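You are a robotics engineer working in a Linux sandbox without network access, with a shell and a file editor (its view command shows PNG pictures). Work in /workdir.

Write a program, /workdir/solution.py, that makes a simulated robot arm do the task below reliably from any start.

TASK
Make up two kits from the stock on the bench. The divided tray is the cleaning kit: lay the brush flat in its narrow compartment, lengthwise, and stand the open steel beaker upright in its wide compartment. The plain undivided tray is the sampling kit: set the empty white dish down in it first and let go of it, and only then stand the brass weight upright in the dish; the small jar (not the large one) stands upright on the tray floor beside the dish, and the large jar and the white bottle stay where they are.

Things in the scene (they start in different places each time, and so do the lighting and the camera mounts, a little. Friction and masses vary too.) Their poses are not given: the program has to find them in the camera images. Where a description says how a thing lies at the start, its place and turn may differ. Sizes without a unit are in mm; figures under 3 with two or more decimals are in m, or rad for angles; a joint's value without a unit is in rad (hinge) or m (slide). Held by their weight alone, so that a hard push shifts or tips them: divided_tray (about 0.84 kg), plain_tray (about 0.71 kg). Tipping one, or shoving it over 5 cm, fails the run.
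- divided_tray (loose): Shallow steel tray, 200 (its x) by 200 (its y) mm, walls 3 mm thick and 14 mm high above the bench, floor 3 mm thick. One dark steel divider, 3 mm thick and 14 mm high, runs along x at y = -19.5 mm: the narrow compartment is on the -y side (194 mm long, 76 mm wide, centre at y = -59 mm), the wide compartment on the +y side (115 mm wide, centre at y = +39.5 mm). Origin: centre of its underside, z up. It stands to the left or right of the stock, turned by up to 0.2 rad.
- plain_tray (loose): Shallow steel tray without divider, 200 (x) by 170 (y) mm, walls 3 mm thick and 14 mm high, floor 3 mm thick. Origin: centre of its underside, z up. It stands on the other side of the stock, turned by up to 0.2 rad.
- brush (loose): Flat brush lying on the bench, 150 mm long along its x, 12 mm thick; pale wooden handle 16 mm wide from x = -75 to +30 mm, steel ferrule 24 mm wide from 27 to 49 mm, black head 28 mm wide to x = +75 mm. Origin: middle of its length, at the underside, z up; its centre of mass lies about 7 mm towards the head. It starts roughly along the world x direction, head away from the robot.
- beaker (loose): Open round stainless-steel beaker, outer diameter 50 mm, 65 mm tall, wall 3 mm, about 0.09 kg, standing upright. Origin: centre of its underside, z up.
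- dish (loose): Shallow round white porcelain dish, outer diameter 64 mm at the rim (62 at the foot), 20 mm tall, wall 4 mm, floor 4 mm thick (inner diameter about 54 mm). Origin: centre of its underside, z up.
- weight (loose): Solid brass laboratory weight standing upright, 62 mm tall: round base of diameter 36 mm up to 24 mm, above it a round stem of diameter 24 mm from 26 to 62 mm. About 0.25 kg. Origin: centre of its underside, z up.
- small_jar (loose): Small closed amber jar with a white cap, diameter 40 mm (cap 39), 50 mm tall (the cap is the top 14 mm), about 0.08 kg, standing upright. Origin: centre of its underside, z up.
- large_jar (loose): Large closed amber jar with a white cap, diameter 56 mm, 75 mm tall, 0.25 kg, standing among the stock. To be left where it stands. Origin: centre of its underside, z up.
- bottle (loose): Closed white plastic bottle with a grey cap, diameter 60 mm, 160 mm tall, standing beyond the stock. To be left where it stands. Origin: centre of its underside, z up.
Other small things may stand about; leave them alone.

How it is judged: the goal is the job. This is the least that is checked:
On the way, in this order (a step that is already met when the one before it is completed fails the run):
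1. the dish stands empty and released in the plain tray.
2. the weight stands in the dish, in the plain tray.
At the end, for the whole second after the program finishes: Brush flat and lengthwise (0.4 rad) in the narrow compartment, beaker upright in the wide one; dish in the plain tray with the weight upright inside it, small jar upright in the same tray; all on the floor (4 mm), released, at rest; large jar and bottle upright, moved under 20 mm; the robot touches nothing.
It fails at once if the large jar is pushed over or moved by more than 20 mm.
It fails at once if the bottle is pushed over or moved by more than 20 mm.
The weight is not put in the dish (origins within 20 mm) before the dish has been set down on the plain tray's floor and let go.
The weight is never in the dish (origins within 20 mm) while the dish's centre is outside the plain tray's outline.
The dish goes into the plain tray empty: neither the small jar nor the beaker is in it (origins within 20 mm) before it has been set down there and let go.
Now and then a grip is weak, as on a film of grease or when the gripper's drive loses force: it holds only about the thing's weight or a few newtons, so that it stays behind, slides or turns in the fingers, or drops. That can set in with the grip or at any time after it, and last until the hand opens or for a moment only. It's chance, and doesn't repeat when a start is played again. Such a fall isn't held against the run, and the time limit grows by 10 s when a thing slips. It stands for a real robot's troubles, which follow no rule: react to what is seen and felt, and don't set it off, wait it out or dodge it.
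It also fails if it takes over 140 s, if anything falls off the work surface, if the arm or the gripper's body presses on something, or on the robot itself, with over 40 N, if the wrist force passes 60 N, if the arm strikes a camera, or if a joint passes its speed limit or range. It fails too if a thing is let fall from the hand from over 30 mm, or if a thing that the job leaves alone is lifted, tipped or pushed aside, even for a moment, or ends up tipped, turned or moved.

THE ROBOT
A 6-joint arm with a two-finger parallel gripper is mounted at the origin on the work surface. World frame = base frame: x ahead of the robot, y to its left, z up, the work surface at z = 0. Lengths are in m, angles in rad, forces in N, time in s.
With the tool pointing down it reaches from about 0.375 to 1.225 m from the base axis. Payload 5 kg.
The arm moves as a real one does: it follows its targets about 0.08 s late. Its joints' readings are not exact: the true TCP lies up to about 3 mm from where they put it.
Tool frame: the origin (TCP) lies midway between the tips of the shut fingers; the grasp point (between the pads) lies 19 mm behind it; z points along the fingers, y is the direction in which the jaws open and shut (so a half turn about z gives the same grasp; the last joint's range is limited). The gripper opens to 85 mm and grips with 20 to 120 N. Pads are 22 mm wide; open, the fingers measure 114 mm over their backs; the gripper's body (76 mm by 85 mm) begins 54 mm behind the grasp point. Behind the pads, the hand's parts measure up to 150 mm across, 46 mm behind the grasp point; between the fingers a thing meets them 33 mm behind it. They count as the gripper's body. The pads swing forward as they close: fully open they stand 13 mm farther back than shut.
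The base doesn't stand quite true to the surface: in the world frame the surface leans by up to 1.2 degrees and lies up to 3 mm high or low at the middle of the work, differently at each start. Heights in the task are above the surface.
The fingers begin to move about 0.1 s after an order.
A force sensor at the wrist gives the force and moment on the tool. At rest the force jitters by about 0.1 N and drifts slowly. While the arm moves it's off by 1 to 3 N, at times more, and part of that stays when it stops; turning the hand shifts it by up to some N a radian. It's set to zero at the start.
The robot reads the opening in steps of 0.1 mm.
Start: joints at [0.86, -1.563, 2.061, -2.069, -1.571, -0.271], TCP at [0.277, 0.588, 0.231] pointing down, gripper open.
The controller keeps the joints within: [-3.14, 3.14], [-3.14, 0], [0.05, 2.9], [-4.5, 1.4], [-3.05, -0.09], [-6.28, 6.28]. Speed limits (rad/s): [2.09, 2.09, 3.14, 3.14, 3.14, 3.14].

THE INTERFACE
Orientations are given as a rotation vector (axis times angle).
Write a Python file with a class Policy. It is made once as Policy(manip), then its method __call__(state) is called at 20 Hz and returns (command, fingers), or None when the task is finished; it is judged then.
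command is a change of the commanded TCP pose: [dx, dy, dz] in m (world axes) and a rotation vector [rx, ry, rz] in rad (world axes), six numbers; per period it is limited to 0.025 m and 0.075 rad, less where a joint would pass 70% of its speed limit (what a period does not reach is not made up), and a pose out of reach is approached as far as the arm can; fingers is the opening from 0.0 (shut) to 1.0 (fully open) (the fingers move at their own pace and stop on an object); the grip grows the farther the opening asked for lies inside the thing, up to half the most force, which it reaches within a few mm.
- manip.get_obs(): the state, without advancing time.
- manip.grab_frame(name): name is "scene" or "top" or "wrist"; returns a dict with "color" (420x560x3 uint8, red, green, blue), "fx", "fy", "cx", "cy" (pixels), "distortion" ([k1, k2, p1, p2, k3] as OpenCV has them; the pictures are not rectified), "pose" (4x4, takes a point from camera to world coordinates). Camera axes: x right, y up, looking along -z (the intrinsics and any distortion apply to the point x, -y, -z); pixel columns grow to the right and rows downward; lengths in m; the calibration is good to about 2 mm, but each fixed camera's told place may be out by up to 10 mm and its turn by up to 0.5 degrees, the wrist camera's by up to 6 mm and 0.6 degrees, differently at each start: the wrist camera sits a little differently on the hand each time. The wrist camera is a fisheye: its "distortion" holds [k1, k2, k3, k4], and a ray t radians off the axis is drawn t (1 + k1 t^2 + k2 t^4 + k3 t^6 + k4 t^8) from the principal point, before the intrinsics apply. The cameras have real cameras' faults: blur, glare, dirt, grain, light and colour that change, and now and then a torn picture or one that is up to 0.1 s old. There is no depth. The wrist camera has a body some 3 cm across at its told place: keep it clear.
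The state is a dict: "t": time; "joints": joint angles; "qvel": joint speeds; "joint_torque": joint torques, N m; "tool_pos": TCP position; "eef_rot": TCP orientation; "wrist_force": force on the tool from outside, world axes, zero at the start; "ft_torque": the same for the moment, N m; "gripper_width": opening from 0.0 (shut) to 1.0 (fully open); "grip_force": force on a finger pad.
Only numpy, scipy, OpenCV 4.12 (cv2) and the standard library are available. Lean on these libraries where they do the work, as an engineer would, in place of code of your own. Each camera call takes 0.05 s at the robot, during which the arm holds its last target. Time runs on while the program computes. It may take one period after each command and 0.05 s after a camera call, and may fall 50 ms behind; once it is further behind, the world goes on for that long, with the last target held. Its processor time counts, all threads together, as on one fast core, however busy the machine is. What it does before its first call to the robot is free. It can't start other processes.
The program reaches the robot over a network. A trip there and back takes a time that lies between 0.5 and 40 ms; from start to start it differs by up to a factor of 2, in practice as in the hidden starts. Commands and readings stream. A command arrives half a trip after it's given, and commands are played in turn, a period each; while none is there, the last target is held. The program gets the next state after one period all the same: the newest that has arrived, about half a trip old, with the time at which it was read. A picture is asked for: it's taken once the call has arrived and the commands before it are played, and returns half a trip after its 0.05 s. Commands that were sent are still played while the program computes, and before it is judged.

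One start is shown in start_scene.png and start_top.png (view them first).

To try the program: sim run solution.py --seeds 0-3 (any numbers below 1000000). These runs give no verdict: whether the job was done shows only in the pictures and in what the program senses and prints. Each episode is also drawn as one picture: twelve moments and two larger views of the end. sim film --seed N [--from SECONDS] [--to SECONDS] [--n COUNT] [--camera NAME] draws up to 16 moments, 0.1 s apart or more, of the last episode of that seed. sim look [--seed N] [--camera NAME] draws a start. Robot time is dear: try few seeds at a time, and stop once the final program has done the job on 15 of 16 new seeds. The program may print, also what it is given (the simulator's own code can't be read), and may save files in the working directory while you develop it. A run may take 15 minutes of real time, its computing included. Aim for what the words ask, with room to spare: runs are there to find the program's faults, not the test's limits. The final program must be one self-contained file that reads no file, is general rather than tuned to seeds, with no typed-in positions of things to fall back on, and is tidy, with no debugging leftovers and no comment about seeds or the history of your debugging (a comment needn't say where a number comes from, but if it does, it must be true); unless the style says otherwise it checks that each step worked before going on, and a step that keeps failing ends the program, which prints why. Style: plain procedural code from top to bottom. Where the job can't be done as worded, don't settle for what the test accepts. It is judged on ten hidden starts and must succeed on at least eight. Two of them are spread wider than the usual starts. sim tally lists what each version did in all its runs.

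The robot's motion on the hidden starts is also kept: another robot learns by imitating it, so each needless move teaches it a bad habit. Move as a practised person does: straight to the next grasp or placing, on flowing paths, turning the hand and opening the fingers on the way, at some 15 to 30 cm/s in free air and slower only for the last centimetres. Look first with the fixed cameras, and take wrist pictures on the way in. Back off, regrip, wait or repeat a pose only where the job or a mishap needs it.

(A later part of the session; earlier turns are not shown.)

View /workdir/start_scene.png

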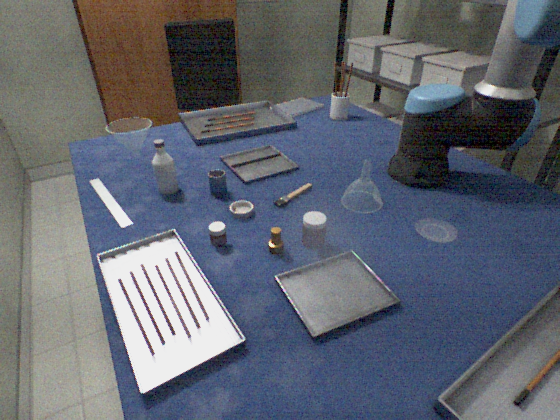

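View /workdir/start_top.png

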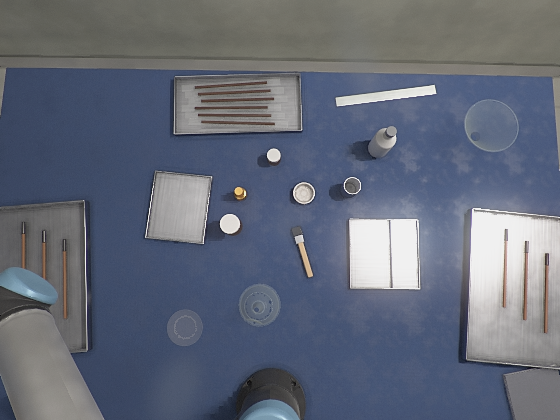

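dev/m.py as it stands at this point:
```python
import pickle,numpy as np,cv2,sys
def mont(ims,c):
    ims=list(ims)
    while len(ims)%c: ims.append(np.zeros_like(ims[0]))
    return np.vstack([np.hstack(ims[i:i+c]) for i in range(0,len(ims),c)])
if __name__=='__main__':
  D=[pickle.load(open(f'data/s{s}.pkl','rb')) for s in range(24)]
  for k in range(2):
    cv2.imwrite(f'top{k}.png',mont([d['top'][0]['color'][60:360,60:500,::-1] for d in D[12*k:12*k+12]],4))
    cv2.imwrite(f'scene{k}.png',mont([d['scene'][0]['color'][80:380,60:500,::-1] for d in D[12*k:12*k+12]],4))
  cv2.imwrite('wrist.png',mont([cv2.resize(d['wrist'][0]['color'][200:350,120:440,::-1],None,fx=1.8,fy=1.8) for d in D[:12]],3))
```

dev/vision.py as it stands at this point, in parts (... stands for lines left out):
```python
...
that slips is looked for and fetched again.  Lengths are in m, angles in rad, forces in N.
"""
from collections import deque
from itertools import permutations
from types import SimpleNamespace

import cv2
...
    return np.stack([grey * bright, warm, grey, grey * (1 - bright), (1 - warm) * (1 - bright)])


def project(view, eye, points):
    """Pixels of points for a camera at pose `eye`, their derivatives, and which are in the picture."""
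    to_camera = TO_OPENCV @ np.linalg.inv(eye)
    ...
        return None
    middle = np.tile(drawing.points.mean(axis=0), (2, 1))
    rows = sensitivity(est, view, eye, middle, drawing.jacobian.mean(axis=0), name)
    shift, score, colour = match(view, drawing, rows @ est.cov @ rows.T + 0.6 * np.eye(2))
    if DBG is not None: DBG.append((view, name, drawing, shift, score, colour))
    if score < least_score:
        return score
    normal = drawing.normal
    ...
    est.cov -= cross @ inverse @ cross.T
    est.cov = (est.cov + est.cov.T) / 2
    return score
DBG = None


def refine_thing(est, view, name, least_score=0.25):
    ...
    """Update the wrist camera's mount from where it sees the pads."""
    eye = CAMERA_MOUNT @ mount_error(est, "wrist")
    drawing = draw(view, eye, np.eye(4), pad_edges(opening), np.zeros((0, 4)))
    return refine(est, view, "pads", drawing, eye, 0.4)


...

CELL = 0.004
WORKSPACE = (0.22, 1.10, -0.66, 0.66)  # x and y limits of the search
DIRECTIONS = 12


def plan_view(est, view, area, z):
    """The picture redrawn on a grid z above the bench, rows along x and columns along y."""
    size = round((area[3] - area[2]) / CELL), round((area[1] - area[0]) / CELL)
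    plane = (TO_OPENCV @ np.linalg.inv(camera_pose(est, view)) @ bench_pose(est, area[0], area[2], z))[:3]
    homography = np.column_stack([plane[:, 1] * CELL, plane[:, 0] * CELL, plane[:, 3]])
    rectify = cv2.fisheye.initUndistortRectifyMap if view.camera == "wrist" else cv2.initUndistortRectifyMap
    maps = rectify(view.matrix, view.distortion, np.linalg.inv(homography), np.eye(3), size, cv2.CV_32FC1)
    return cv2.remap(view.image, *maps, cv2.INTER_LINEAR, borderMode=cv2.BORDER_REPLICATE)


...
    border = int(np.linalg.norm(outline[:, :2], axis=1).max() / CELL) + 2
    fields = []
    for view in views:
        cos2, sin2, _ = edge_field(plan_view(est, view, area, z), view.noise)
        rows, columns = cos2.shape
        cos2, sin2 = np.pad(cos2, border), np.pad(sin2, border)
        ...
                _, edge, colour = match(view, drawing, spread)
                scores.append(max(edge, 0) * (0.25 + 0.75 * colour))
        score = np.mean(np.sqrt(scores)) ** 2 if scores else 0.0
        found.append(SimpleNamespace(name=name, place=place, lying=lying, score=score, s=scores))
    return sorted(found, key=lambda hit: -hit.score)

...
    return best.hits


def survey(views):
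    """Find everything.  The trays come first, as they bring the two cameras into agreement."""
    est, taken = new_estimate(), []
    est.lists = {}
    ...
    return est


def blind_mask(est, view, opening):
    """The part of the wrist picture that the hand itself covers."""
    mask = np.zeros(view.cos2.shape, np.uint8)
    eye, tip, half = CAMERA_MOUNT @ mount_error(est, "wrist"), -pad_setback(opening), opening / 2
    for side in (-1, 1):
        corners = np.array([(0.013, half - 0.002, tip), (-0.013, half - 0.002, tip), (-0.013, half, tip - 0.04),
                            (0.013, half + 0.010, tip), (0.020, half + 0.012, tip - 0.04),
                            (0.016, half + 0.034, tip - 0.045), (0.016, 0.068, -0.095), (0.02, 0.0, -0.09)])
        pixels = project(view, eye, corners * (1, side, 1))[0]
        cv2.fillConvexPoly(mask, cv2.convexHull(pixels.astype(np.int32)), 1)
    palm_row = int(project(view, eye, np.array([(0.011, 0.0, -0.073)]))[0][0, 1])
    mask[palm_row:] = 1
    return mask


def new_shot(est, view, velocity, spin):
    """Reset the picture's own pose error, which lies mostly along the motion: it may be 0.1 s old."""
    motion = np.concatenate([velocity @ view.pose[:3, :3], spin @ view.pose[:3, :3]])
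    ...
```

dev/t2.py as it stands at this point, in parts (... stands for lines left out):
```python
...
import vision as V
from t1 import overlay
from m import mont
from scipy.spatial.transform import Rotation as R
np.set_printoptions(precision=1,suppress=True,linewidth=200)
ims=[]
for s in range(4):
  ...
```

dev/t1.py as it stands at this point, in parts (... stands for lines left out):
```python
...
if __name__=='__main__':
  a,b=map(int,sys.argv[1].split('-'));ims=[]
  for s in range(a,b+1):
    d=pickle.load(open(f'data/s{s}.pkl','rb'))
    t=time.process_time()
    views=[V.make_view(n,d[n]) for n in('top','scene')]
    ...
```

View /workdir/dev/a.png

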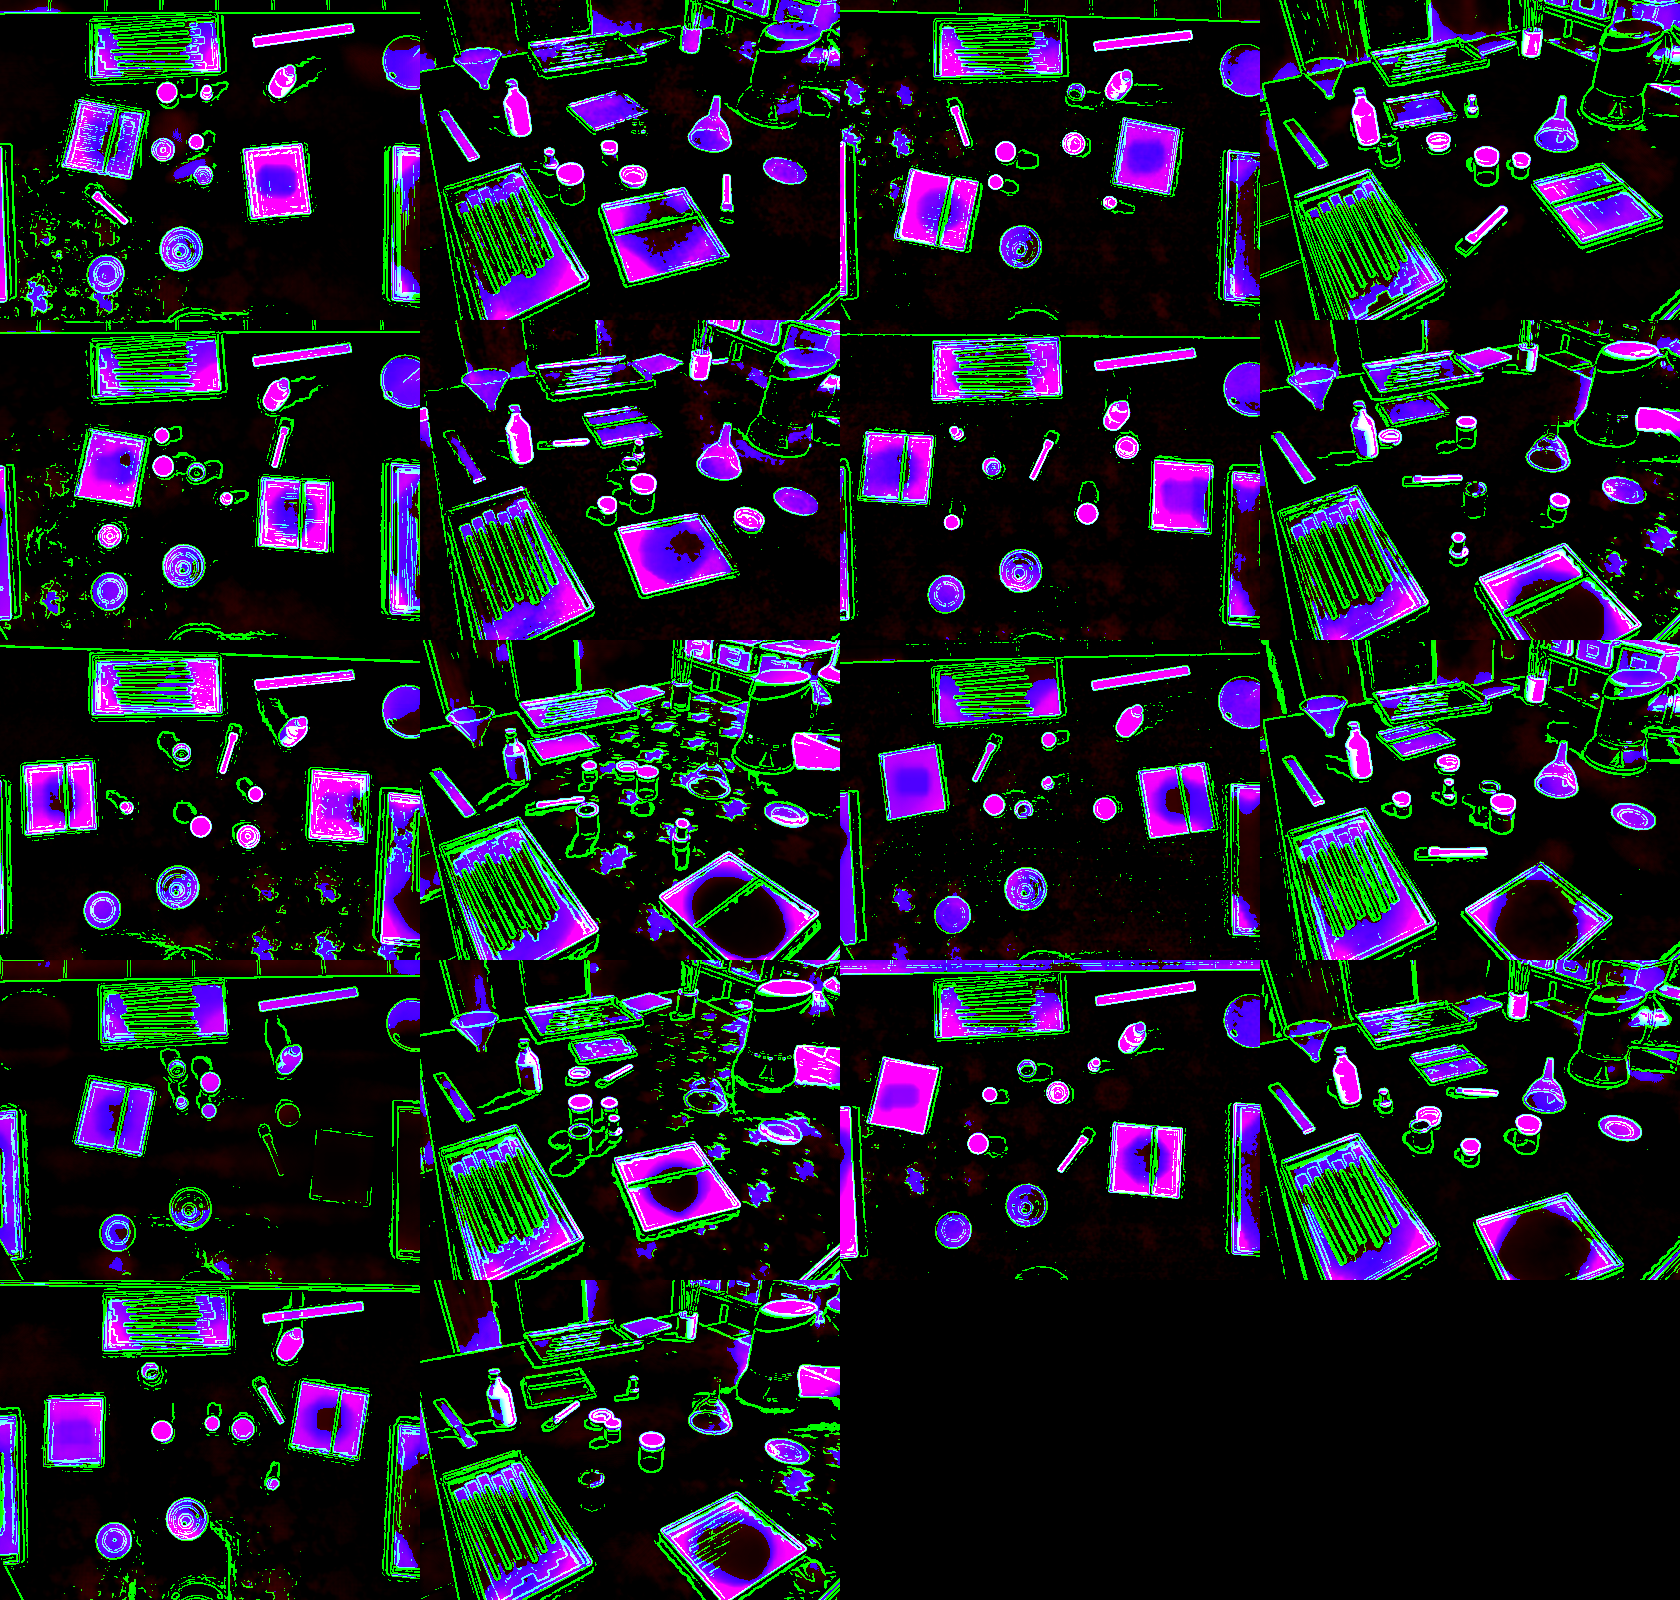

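```bash
cd /workdir/dev; python3 - <<'E'
s=open('vision.py').read()
s=s[:s.index('def survey(views):')]
s=s.replace("    if DBG is not None: DBG.append((view, name, drawing, shift, score, colour))\n","").replace("DBG = None\n","").replace(", s=scores","").replace("shift, score, colour = match(view, drawing, rows","shift, score, _ = match(view, drawing, rows")
s=s.replace("from itertools import permutations\n","").replace("from scipy.spatial.transform import Rotation\n","from scipy.optimize import minimize\nfrom scipy.spatial import ConvexHull\nfrom scipy.spatial.distance import cdist\nfrom scipy.spatial.transform import Rotation\n")
s=s.replace('"pads", drawing, eye, 0.4)','"pads", drawing, eye, 0.35)')
s=s.replace('''def project(view, eye, points):''','''def blind_mask(est, view, opening):
    """The part of the wrist picture that the hand itself covers."""
    mask = np.zeros(view.cos2.shape, np.uint8)
    eye, tip, half = CAMERA_MOUNT @ mount_error(est, "wrist"), -pad_setback(opening), opening / 2
    finger = np.array([(0.013, half - 0.002, tip), (-0.013, half - 0.002, tip), (-0.013, half, tip - 0.04),
                       (0.013, half + 0.010, tip), (0.016, half + 0.030, tip - 0.04),
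                       (0.016, 0.068, -0.095), (0.016, 0.012, -0.08)])
    for side in (-1, 1):
        pixels = project(view, eye, finger * (1, side, 1))[0]
        cv2.fillConvexPoly(mask, cv2.convexHull(pixels.astype(np.int32)), 1)
    palm_row = int(project(view, eye, np.array([(0.011, 0.0, -0.073)]))[0][0, 1])
    mask[palm_row:] = 1
    return mask


def project(view, eye, points):''')
open('part1.py','w').write(s)
E
cat > part2.py <<'E'
def survey(views):
    """Find everything.  The trays come first, as they bring the two cameras into agreement."""
    est, taken = new_estimate(), []
    for names, slack, count in ((TRAYS, 3, 5), (STOCK, 2, 14)):
        hits = best_layout([search(est, views, name, WORKSPACE, slack, count=count) for name in names], taken)
        if hits is None or min(hit.score for hit in hits) < LEAST_FIND_SCORE:
            return None
        for hit in hits:
            put(est, hit.name, hit.place, CELL * slack)
        for hit in sorted(hits, key=lambda hit: -hit.score):
            for view in views:
                refine_thing(est, view, hit.name)
        taken += hits
    return est


def find_clutter(est, view):
    """Whatever else stands on the cloth in the top view, as obstacle rows (x, y, radius, top).

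    Its height cannot be seen, so each patch counts as a steep heap.
    """
    red = view.image[..., 0]
    small = cv2.resize(red, None, fx=0.25, fy=0.25, interpolation=cv2.INTER_AREA).astype(np.uint8)
    cloth = cv2.resize(cv2.medianBlur(small, 21), red.shape[::-1]).astype(np.float32)
    paler = (red - cloth) / (cloth + 20)
    edged = np.hypot(view.cos2, view.sin2) > 0.6
    mask = (edged & (paler > 0.04)).astype(np.uint8)
    for name in est.floor:
        hull = cv2.convexHull(draw_thing(est, view, name, pose_of(est, name)).pixels.astype(np.int32))
        cv2.fillConvexPoly(mask, hull, 0)
        cv2.polylines(mask, [hull], True, 0, 9)
    mask = plan_view(est, view, mask.astype(np.float32), WORKSPACE, 0.0) > 0.3
    mask = cv2.morphologyEx(mask.astype(np.uint8), cv2.MORPH_CLOSE, np.ones((5, 5)))
    patches = np.zeros_like(mask)
    for contour in cv2.findContours(mask, cv2.RETR_EXTERNAL, cv2.CHAIN_APPROX_SIMPLE)[0]:
        if cv2.contourArea(contour) * CELL ** 2 > 0.03 ** 2:
            cv2.drawContours(patches, [contour], 0, 1, cv2.FILLED)
    depth = cv2.distanceTransform(patches, cv2.DIST_L2, 3)[::4, ::4] * CELL
    i, j = np.nonzero(depth)
    return np.column_stack([WORKSPACE[0] + 4 * CELL * i, WORKSPACE[2] + 4 * CELL * j,
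                            np.full(len(i), 0.012), np.minimum(0.025 + 2.5 * depth[i, j], 0.16)])


# ---------------------------------------------------------------------------------------------
# Grips and clearance
#
# A stance is (x, y, height above the bench, yaw, pitch) of the TCP.  The hand frame is the tool
# frame turned over, so that its z points up.  A grip is the held thing's pose in the hand frame.
# ---------------------------------------------------------------------------------------------

TURN_OVER = np.diag([1.0, -1.0, -1.0, 1.0])
GRIP_WIDTH = {"dish": 0.064, "weight": 0.024, "small_jar": 0.040, "beaker": 0.050, "brush": 0.016}
# Where the TCP goes in the thing's own frame.
GRIP_POINT = {"dish": (0, 0, -0.001), "weight": (0, 0, 0.031), "small_jar": (0, 0, 0.018),
              "beaker": (0, 0, 0.029), "brush": (0.007, 0, 0.003)}
# A thing on its side is taken at a slant, and the opposite slant stands it up.  The TCP goes
# this far along it from its foot, and this far below its axis.
SLANT = np.pi / 4
LYING_GRIP_POINT = {"weight": (0.037, 0.006), "small_jar": (0.018, 0.008), "beaker": (0.033, 0.009)}
NEAREST_REACH = 0.385


def hand_pose(est, stance):
    return bench_pose(est, *stance[:4]) @ rigid(rotvec=(0, stance[4], 0))


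def hand_discs(opening):
    """The hand's underside as rows (x, y, z, radius) in the hand frame."""
    half, tip = opening / 2, pad_setback(opening)
    discs = [(0, 0, 0.070, 0.044), (0.072, 0, 0.122, 0.024), (0, 0, 0.150, 0.055), (0, 0, 0.220, 0.060)]
    for side in (-1, 1):
        discs.append((0, side * 0.055, 0.052, 0.021))
        for x in (-1, 1):
            discs += [(x * 0.005, side * (half + 0.007), tip, 0.008),
                      (x * 0.006, side * (half + 0.018), tip + 0.035, 0.014),
                      (x * 0.020, side * 0.024, 0.070, 0.020)]
    return np.array(discs)


def thing_discs(name):
    """Discs (x, y, z, radius) that cover a thing, in its own frame."""
    if name in ROUND:
        return np.array([(0, 0, z, RADIUS[name]) for z in (0.0, HEIGHT[name])])
    if name == "brush":
        return np.array([(x, 0, 0, 0.010 if x < 0.02 else 0.016) for x in np.linspace(-0.068, 0.064, 10)])
    return np.array([(x, y, 0, 0.004) for x, y in flat_edges(name, 0)[:, :2]])


def obstacles(est, leave_out):
    """All known things but one, as upright cylinders (x, y, radius, top)."""
    rows = []
    for name in est.floor:
        if name != leave_out:
            discs = thing_discs(name)
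            top = est.floor[name] + (2 * RADIUS[name] if est.lying[name] else HEIGHT[name])
            places = apply(pose_of(est, name), discs[:, :3])[:, :2]
            rows.append(np.column_stack([places, discs[:, 3], np.full(len(discs), top)]))
    return np.vstack(rows)


def gaps_and_rises(stances, discs, cylinders):
    """For each stance, disc and cylinder: the gap sideways, and how far the top is above the disc."""
    turns = Rotation.from_euler("ZY", stances[:, 3:5]).as_matrix()
    centres = stances[:, None, :3] + discs[:, :3] @ turns.transpose(0, 2, 1)
    cylinders = cylinders[cdist(cylinders[:, :2], stances[:, :2]).min(axis=1) < 0.25]
    distance = cdist(centres[..., :2].reshape(-1, 2), cylinders[:, :2])
    gap = distance.reshape(len(stances), len(discs), -1) - discs[:, 3:] - cylinders[:, 2]
    bottom = centres[..., 2] - discs[:, 3] * abs(np.sin(stances[:, 4:]))
    return gap, cylinders[:, 3] - bottom[..., None]


def crampedness(bot, name, stances):
    """A cost, in rad of hand turn, for the open hand coming close to other things in each stance."""
    discs, cost = hand_discs(open_width(name)), 0.0
    for cylinders, worst in ((obstacles(bot.est, name), 60.0), (bot.clutter, 4.0)):
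        gap, rise = gaps_and_rises(stances, discs, cylinders)
        clearance = np.maximum(gap, -2 * rise).min(axis=(1, 2), initial=1.0)
        cost = cost + np.minimum(4 * np.maximum(1 - clearance / 0.024, 0) ** 2 * worst ** 0.5, worst)
    # A slanting hand must not lean its wrist towards the arm's base.
    lean = 0.3 * np.sin(stances[:, 4:]) * heading(stances[:, 3]).T
    wrist_reach = np.linalg.norm(stances[:, :2] + lean, axis=1)
    return cost + 30 * abs(stances[:, 4]) * np.maximum(0.55 - wrist_reach, 0)


def open_width(name):
    return min(GRIP_WIDTH[name] + 0.028, MAX_OPENING)


def grasp_stance(est, name, yaw):
    """The stance in which the hand, turned to about this yaw, takes a thing; and the grip it gives."""
    x, y, own_yaw = est.x[PLACE[name]]
    if name == "brush" or est.lying[name]:
        yaw += wrap(own_yaw - yaw, np.pi)
    else:
        own_yaw = yaw
    pose = resting_pose(est, name, (x, y, own_yaw), est.floor[name], est.lying[name])
    point, pitch = GRIP_POINT[name], 0.0
    if est.lying[name]:
        along, below = LYING_GRIP_POINT[name]
        point, pitch = (below, 0, along), SLANT * np.cos(own_yaw - yaw)
    stance = np.array([*on_bench(est, apply(pose, point)), yaw, pitch])
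    return stance, np.linalg.inv(hand_pose(est, stance)) @ pose


def on_bench(est, point):
    """A world point as (x, y, height above the bench)."""
    local = apply(np.linalg.inv(bench_pose(est, *point[:2])), point)
    foot = apply(bench_pose(est, *point[:2]), (local[0], local[1], 0))
    return np.array([foot[0], foot[1], local[2]])


def destination(bot, name):
    """Where a thing belongs: (x, y, height above the bench)."""
    est = bot.est
    if name == "weight":
        return np.array([*est.x[PLACE["dish"]][:2], TRAY_FLOOR + DISH_FLOOR])
    if name in ("brush", "beaker"):
        tray, spot = "divided_tray", (0, NARROW_Y if name == "brush" else WIDE_Y, 0)
    else:
        tray = "plain_tray"
        dish_x = apply(np.linalg.inv(pose_of(est, tray)), pose_of(est, "dish")[:3, 3])[0]
        spot = np.sign(dish_x) * np.array([0.036 if name == "dish" else -0.052, 0, 0])
    return np.array([*apply(pose_of(est, tray), spot)[:2], TRAY_FLOOR])


def release_stance(est, name, spot, grip, yaw):
    """The stance, at about this yaw, that sets a held thing level on the spot."""
    if name == "brush":
        yaw += wrap(est.x[PLACE["divided_tray"]][2] - yaw, np.pi)
    pitch = -np.arctan2(grip[0, 2], grip[2, 2])
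    offset = Rotation.from_euler("ZY", [yaw, pitch]).apply(grip[:3, 3])
    return np.array([*(spot - offset), yaw, pitch])


def yaw_choices(around, fixed=None):
    """Yaws within the last joint's range: any, or those along a fixed direction."""
    if fixed is None:
        yaws = around + np.arange(-np.pi, np.pi, np.pi / 18)
    else:
        yaws = around + wrap(fixed - around, np.pi) + np.array([-np.pi, 0, np.pi])
    return yaws[abs(yaws) < 4.5]


def choose_release(bot, name, grip, from_yaw):
    """The yaw for setting down that needs the least turn yet leaves room, and its cost."""
    est = bot.est
    yaws = yaw_choices(from_yaw, est.x[PLACE["divided_tray"]][2] if name == "brush" else None)
    spot = destination(bot, name)
    stances = np.array([release_stance(est, name, spot, grip, yaw) for yaw in yaws])
    cost = abs(yaws - from_yaw) + crampedness(bot, name, stances)
    return yaws[cost.argmin()], cost.min()


def choose_grasp(bot, name):
    """The yaw for taking a thing that needs the least turn yet leaves room, and its cost."""
    est, from_yaw = bot.est, bot.stance[3]
    fixed = name == "brush" or est.lying[name]
    yaws = yaw_choices(from_yaw, est.x[PLACE[name]][2] if fixed else None)
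    stances = np.tile(grasp_stance(est, name, from_yaw)[0], (len(yaws), 1))
    stances[:, 3] = yaws
    if fixed:
        stances = np.array([grasp_stance(est, name, yaw)[0] for yaw in yaws])
    cost = abs(yaws - from_yaw) + crampedness(bot, name, stances)
    return yaws[cost.argmin()], cost.min()


def route(bot, start, end, discs, name, least_heights):
    """Stances from straight above the start to straight above the end, in a low arc that clears everything.

    The way may bow to one side where that is shorter than climbing over something.
    """
    cylinders = np.vstack([obstacles(bot.est, name), bot.clutter])
    chord = end[:2] - start[:2]
    share = np.linspace(0, 1, 4 + int(np.linalg.norm(chord) / 0.025))
    best, best_cost = None, np.inf
    for bow in (0.0, 0.08, -0.08, 0.16, -0.16):
        stances = start + share[:, None] * (end - start)
        stances[:, :2] += np.outer(4 * bow * share * (1 - share), (-chord[1], chord[0]))
        stances[:, 2] = 0
        gap, rise = gaps_and_rises(stances, discs, cylinders)
        needed = np.where(gap < SIDE_MARGIN, rise + TOP_MARGIN, 0).max(axis=(1, 2), initial=0.0)
        needed = np.maximum(needed, np.interp(share, (0, 1), least_heights))
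        corners = np.sort(ConvexHull(np.vstack([np.column_stack([share, needed]), (0, -1), (1, -1)])).vertices)[:-2]
        stances[:, 2] = np.interp(share, share[corners], needed[corners])
        reach = np.linalg.norm(stances[:, :2], axis=1)
        cost = (np.linalg.norm(np.diff(stances[:, :3], axis=0), axis=1).sum() + 0.05 * abs(bow)
                + stances[[0, -1], 2].sum() + 0.5 * stances[:, 2].max()
                + 10 * max(min(NEAREST_REACH, reach[0], reach[-1]) - reach.min(), 0))
        if cost < best_cost:
            best, best_cost = stances, cost
    return best


# ---------------------------------------------------------------------------------------------
# Moving.  Steps that take time are generators, which yield one command per period.
# ---------------------------------------------------------------------------------------------

PERIOD = 0.05
TRAVEL_SPEED = 0.28
CARRY_SPEED = 0.25
UP_DOWN_SPEED = 0.17
NEAR_SPEED = 0.07
TOUCH_SPEED = 0.02
TURN_SPEED = 1.15
SIDE_MARGIN = 0.025
TOP_MARGIN = 0.028
SMOOTHING = np.hanning(9)[1:-1] / np.hanning(9).sum()
BUMP_FORCE = 18.0
TOUCH_FORCE = 4.0
SQUEEZE = 0.008


class Mishap(Exception):
    """A step did not work; it is worth looking and trying again."""


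class Failure(Exception):
    """The job cannot be finished."""


def tool_pose(state):
    return rigid(state["tool_pos"], state["eef_rot"])


def opening_of(state):
    return state["gripper_width"] * MAX_OPENING


def halt(bot):
    """Make the place where the hand is now its target."""
    hand = tool_pose(bot.state) @ TURN_OVER
    level = np.linalg.inv(bench_pose(bot.est, 0, 0)) @ hand
    yaw = bot.stance[3] + wrap(np.arctan2(-level[0, 1], level[1, 1]) - bot.stance[3])
    bot.stance = np.array([*on_bench(bot.est, hand[:3, 3]), yaw, np.arctan2(-level[2, 0], level[2, 2])])
    bot.trail = deque([hand] * len(SMOOTHING), maxlen=len(SMOOTHING))


def step(bot):
    """Send one period's command, a running mean of the latest stances, and watch for trouble."""
    bot.trail.append(hand_pose(bot.est, bot.stance))
    poses = np.array(bot.trail)
    position = SMOOTHING @ poses[:, :3, 3]
    turn = Rotation.from_matrix(poses[:, :3, :3] @ TURN_OVER[:3, :3]).mean(SMOOTHING)
    shift, twist = position - bot.sent_position, (turn * bot.sent_turn.inv()).as_rotvec()
    shift *= 0.024 / max(np.linalg.norm(shift), 0.024)
    twist *= 0.070 / max(np.linalg.norm(twist), 0.070)
    bot.sent_position, bot.sent_turn = bot.sent_position + shift, Rotation.from_rotvec(twist) * bot.sent_turn
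    yield np.concatenate([shift, twist]), float(np.clip(bot.opening / MAX_OPENING, 0, 1))

    bot.forces.append(np.array(bot.state["wrist_force"]))
    if bot.held_width and opening_of(bot.state) < bot.held_width - 0.004:
        raise Mishap("it slipped out of the fingers")
    if bot.guarded and np.linalg.norm(bot.forces[-1] - np.median(bot.forces, axis=0)) > BUMP_FORCE:
        raise Mishap("the hand met something")


def wait(bot, periods):
    for _ in range(periods):
        yield from step(bot)


def glide(bot, stances, speed, until=None):
    """Lead the target through the stances without stopping; returns whether `until()` ended it early."""
    stances = np.vstack([bot.stance, stances])
    legs = np.diff(stances, axis=0)
    durations = np.maximum(np.linalg.norm(legs[:, :3], axis=1) / speed,
                           np.linalg.norm(legs[:, 3:] * (1, 1.6), axis=1) / TURN_SPEED)
    times = np.concatenate([[0], np.cumsum(durations + 1e-9)])
    periods = max(1, int(times[-1] / PERIOD + 0.7))
    for now in np.arange(1, periods + 1) * times[-1] / periods:
        bot.stance = np.array([np.interp(now, times, column) for column in stances.T])
        yield from step(bot)
        if until and until():
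            return True
    return False


def raised(stance, rise):
    return stance + np.array([0, 0, rise, 0, 0])


def backed_off(stance, distance):
    """The stance moved back along the fingers."""
    return stance + np.append(Rotation.from_euler("ZY", stance[3:]).apply((0, 0, distance)), (0, 0))


def settle_fingers(bot, periods=24):
    """Wait until the fingers have moved and stopped."""
    widths = [opening_of(bot.state)]
    for _ in range(periods):
        yield from step(bot)
        widths.append(opening_of(bot.state))
        if len(widths) > 5 and abs(widths[-1] - widths[-2]) < 0.0003:
            return


# ---------------------------------------------------------------------------------------------
# Looking on the way
# ---------------------------------------------------------------------------------------------

def fixed_views(bot):
    return [make_view(camera, [bot.manip.grab_frame(camera) for _ in range(3)]) for camera in ("top", "scene")]


def wrist_view(bot, leave_out=None):
    """Take a wrist picture and refine the estimate with the things near by; returns it with their scores."""
    est, before = bot.est, bot.state
    view = make_view("wrist", [bot.manip.grab_frame("wrist")])
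    after = bot.manip.get_obs()

    # The picture may be a little old, so its pose is least certain along the motion.
    moved = np.linalg.inv(tool_pose(before) @ CAMERA_MOUNT) @ tool_pose(after) @ CAMERA_MOUNT
    motion = np.concatenate([moved[:3, 3], cv2.Rodrigues(moved[:3, :3])[0].ravel()])
    motion /= max(after["t"] - before["t"], PERIOD)
    restart(est, SHOT, -0.015 * motion,
            np.diag([0.0007 ** 2] * 3 + [0.001 ** 2] * 3) + 0.04 ** 2 * np.outer(motion, motion))
    # The arm's own error changes from place to place, as if bench and things drifted a little.
    drift = np.zeros(len(est.x))
    drift[BENCH] = 0.0003, 0.0005, 0.0005
    for part in PLACE.values():
        drift[part] = 0.0005, 0.0005, 0.001
    est.cov += np.diag(drift ** 2)

    opening = opening_of(after)
    if not bot.held_width and opening > 0.04 and abs(opening - opening_of(before)) + abs(opening - bot.opening) < 0.001:
        refine_mount(est, view, opening)
    view.blind = blind_mask(est, view, opening)
    if bot.held_width:
        eye = CAMERA_MOUNT @ mount_error(est, "wrist")
        corners = [(x + dx * r, y + dy * r, z + dz) for x, y, z, r in thing_discs(leave_out)
                   for dx in (-1, 1) for dy in (-1, 1) for dz in (0, 0.012)]
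        pixels = project(view, eye, apply(TURN_OVER @ bot.grip, corners))[0]
        hand_only, view.blind = view.blind, view.blind.copy()
        cv2.fillConvexPoly(view.blind, cv2.convexHull(pixels.astype(np.int32)), 1)
    distance = {name: np.linalg.norm(est.x[PLACE[name]][:2] - view.pose[:2, 3]) for name in est.floor}
    view.scores = {name: refine_thing(est, view, name, 0.33) for name in sorted(distance, key=distance.get)
                   if distance[name] < 1.2 * view.pose[2, 3] and name not in ("bottle", leave_out)}
    if bot.held_width:
        view.blind = hand_only
    return view


def grip_score(est, view, name, grip):
    """How well the wrist picture shows the thing held in this grip."""
    eye, pose = CAMERA_MOUNT @ mount_error(est, "wrist"), TURN_OVER @ grip
    drawing = draw(view, eye, pose, *appearance(name, apply(np.linalg.inv(pose), eye[:3, 3])))
    return match(view, drawing, 0.3 * np.eye(2))[1] if len(drawing.pixels) > 8 else 0.0


# ---------------------------------------------------------------------------------------------
# Handling one thing
# ---------------------------------------------------------------------------------------------

def height_of(est, name):
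    return est.floor[name] + (2 * RADIUS[name] if est.lying[name] else HEIGHT[name])


def approach(bot, name):
    """Bring the open hand down around a thing, correcting the aim with wrist pictures on the way."""
    est = bot.est
    yaw, _ = choose_grasp(bot, name)
    goal, _ = grasp_stance(est, name, yaw)
    depth = height_of(est, name) - goal[2]
    above = backed_off(goal, (depth + 0.01) / np.cos(goal[4]))
    way = route(bot, bot.stance, above, hand_discs(MAX_OPENING), None, (bot.stance[2], above[2] + 0.05))
    yield from glide(bot, way[:1], UP_DOWN_SPEED)
    if bot.calibrated:
        bot.opening = open_width(name)
        yield from glide(bot, way, TRAVEL_SPEED)
    else:
        split = 2 * len(way) // 3
        yield from glide(bot, way[:split], TRAVEL_SPEED)
        wrist_view(bot)
        aim = grasp_stance(est, name, yaw)[0] - goal
        yield from glide(bot, way[split:] + np.outer(np.linspace(0, 1, len(way) - split), aim), TRAVEL_SPEED)
        bot.calibrated = True

    for _ in range(4):
        goal, _ = grasp_stance(est, name, yaw)
        yield from glide(bot, backed_off(goal, (depth + 0.012) / np.cos(goal[4])), UP_DOWN_SPEED)
        seen = wrist_view(bot).scores.get(name)
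        aim = grasp_stance(est, name, yaw)[0] - goal
        if seen and seen > 0.33 and np.linalg.norm(aim[:3]) < 0.004:
            break
        yield from wait(bot, 2)
    else:
        raise Mishap("it is not where it was seen")
    bot.opening = open_width(name)
    goal, bot.grip = grasp_stance(est, name, yaw)
    yield from glide(bot, backed_off(goal, 0.012), 0.7 * UP_DOWN_SPEED)
    yield from glide(bot, goal, NEAR_SPEED)
    yield from wait(bot, 4)


def close_on(bot, name):
    """Close the fingers and check that they hold the thing."""
    bot.opening = GRIP_WIDTH[name] - SQUEEZE
    yield from settle_fingers(bot)
    width = opening_of(bot.state)
    if abs(width - GRIP_WIDTH[name]) > 0.004:
        raise Mishap(f"the fingers stopped at {1000 * width:.0f} mm")
    bot.held_width = width


def carry(bot, name):
    """Lift the thing and take it to just above its destination; returns the yaw for setting it down."""
    est = bot.est
    yaw, _ = choose_release(bot, name, bot.grip, bot.stance[3])
    goal = release_stance(est, name, destination(bot, name), bot.grip, yaw)
    load = thing_discs(name)
    load[:, :3] = apply(bot.grip, load[:, :3])
    # Straight up until the fingers would be clear of the thing, had it stayed behind.
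    lift = max(height_of(est, name) + 0.025, bot.stance[2] + 0.045)
    way = route(bot, bot.stance, goal, np.vstack([hand_discs(bot.held_width), load]), name, (lift, goal[2] + 0.05))
    yield from glide(bot, way[:1], UP_DOWN_SPEED)
    yield from glide(bot, way, CARRY_SPEED)
    return yaw


def set_down(bot, name, yaw):
    """Lower the thing until it touches, let go, and draw the fingers clear."""
    est = bot.est
    view = wrist_view(bot, name)
    bot.inhand = grip_score(est, view, name, bot.grip)
    spot = destination(bot, name)
    goal = release_stance(est, name, spot, bot.grip, yaw)

    def touching():
        return bot.forces[-1][2] - np.median(bot.forces, axis=0)[2] > TOUCH_FORCE

    yield from glide(bot, raised(goal, 0.018), UP_DOWN_SPEED)
    yield from glide(bot, raised(goal, 0.005), NEAR_SPEED)
    touched = yield from glide(bot, raised(goal, -0.012), TOUCH_SPEED, touching)
    halt(bot)
    bot.touch = (touched, bot.stance[2] - goal[2])
    rest = tool_pose(bot.state) @ TURN_OVER @ bot.grip
    put(est, name, (*rest[:2, 3], np.arctan2(rest[1, 0], rest[0, 0])), 0.002, spot[2])
    yield from let_go(bot, name)


def let_go(bot, name):
    bot.held_width, bot.opening = None, open_width(name)
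    yield from wait(bot, 5)
    depth = height_of(bot.est, name) - bot.stance[2]
    yield from glide(bot, backed_off(bot.stance, (depth + 0.012) / np.cos(bot.stance[4])), UP_DOWN_SPEED)
    yield from glide(bot, raised(bot.stance, 0.035), UP_DOWN_SPEED)


def deliver(bot, name):
    yield from approach(bot, name)
    yield from close_on(bot, name)
    yaw = yield from carry(bot, name)
    yield from set_down(bot, name, yaw)
    bot.after = wrist_view(bot).scores.get(name)


def do_job(bot):
    views = fixed_views(bot)
    bot.est = est = survey(views)
    bot.clutter = find_clutter(est, views[0])
    halt(bot)
    wrist_view(bot)
    todo = list(GRIP_WIDTH)
    while todo:
        ready = [name for name in todo if "dish" not in todo or name not in ("weight", "small_jar")]
        name = min(ready, key=lambda name: np.linalg.norm(est.x[PLACE[name]][:2] - bot.stance[:2])
                   + 0.1 * choose_grasp(bot, name)[1])
        try:
            yield from deliver(bot, name)
        except Mishap as mishap:
            print(name, mishap)
            yield from wait(bot, 30)
            return
        todo.remove(name)
    yield from wait(bot, 8)


class Policy:
    def __init__(self, manip):
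        self.bot = SimpleNamespace(manip=manip, state=None, stance=np.zeros(5), opening=MAX_OPENING, held_width=None,
                                   guarded=True, calibrated=False, forces=deque(maxlen=12))
        self.job = None

    def __call__(self, state):
        bot = self.bot
        bot.state = state
        if self.job is None:
            bot.sent_position, bot.sent_turn = np.array(state["tool_pos"]), Rotation.from_rotvec(state["eef_rot"])
            self.job = do_job(bot)
        return next(self.job, None)
E
python3 - <<'E'
s=open('part1.py').read()
s=s.replace("def plan_view(est, view, area, z):\n    \"\"\"The picture redrawn","def plan_view(est, view, image, area, z):\n    \"\"\"An image of the view redrawn").replace("cv2.remap(view.image, *maps","cv2.remap(image, *maps").replace("plan_view(est, view, area, z), view.noise","plan_view(est, view, view.image, area, z), view.noise").replace("DIRECTIONS = 12\n","DIRECTIONS = 12\nLEAST_FIND_SCORE = 0.15\n")
open('../solution.py','w').write(s+open('part2.py').read())
E
cat > wrap.py <<'E'

# ---- dev wrapper ----
import pickle as _pk, time as _tm, os as _os
_P=Policy
_EV=[]
class _M:
    def __init__(s,m,o): s.m=m; s.o=o
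    def get_obs(s): return s.m.get_obs()
    def grab_frame(s,n):
        f=s.m.grab_frame(n); s.o.frames.append((n,s.o.bot.state['t'],f)); return f
def _hook(fn):
    f=globals()[fn]
    def g(bot,*a,**k):
        _EV.append((bot.state['t'],fn,a[0] if a and isinstance(a[0],str) else ''))
        r=yield from f(bot,*a,**k)
        if fn=='close_on': print(f"{bot.state['t']:.1f} {a[0]} w={1000*bot.held_width:.1f} F={bot.state['grip_force']:.0f} fz={bot.state['wrist_force'][2]:.1f}")
        if fn=='deliver': print(f"{bot.state['t']:.1f} done {a[0]}",{k:np.round(np.array(getattr(bot,k),float),4) for k in('inhand','touch','after') if hasattr(bot,k)})
        return r
    globals()[fn]=g
for _n in ('approach','close_on','carry','set_down','let_go','deliver','recover'):
    if _n in globals(): _hook(_n)
_wv=wrist_view
_VS=[]
def wrist_view(bot,*a,**k):
    import copy
    pre=bot.est.x.copy()
    v=_wv(bot,*a,**k)
    _VS.append(dict(t=bot.state['t'],pre=pre,est=dict(x=bot.est.x.copy(),floor=dict(bot.est.floor),lying=dict(bot.est.lying)),scores=v.scores,grip=getattr(bot,'grip',None) if bot.held_width else None,args=a,opening=opening_of(bot.state)))
    return v
class Policy(_P):
    def __init__(s,m):
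        s.frames=[]; s.log=[]; _P.__init__(s,_M(m,s))
    def __call__(s,st):
        t=_tm.process_time()
        try: r=_P.__call__(s,st)
        except Exception:
            import traceback; print(traceback.format_exc()); r=None
        if r is not None and 'INJECT' in globals(): r=INJECT(s,st,r)
        s.log.append((st,r,_tm.process_time()-t,s.bot.stance.copy(),s.bot.sent_position.copy()))
        if r is None:
            tag=str(int(_tm.time()*1e4)%10**10)
            for n in('top','scene'): s.bot.manip.grab_frame(n)
            _pk.dump(dict(log=s.log,frames=s.frames,ev=_EV,vs=_VS),open(f'/workdir/dev/data/r_{tag}.pkl','wb')); print('TAG',tag)
        return r
E
cat > go.sh <<'E'
cd /workdir; cat solution.py dev/wrap.py $2 > dev/run.py
sim run dev/run.py --seeds $1 > /tmp/o; grep -v TAG /tmp/o
awk '/^seed/{s=$2; sub(":","",s)} /^    TAG/{print s,$2}' /tmp/o| while read s t; do mv dev/data/r_$t.pkl dev/data/r$s.pkl; done
E
cat > t4.py <<'E'
import sys;sys.path.insert(0,'..')
import pickle,numpy as np,cv2,time
import solution as V
from m import mont
ims=[]
for s in range(24):
    d=pickle.load(open(f'data/s{s}.pkl','rb'))
    views=[V.make_view(n,d[n]) for n in('top','scene')]
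    est=V.survey(views); c=V.find_clutter(est,views[0])
    im=np.clip(V.plan_view(est,views[0],views[0].image,V.WORKSPACE,0)[...,::-1],0,255).astype(np.uint8).copy()
    for x,y,r,h in c: cv2.circle(im,(int((y+.66)/.004),int((x-.22)/.004)),1,(0,int(255-h*1500),255),-1)
    ims.append(im[::-1,::-1])
cv2.imwrite('a.png',mont(ims,5))
E
OMP_NUM_THREADS=1 python3 t4.py
```

View /workdir/dev/a.png

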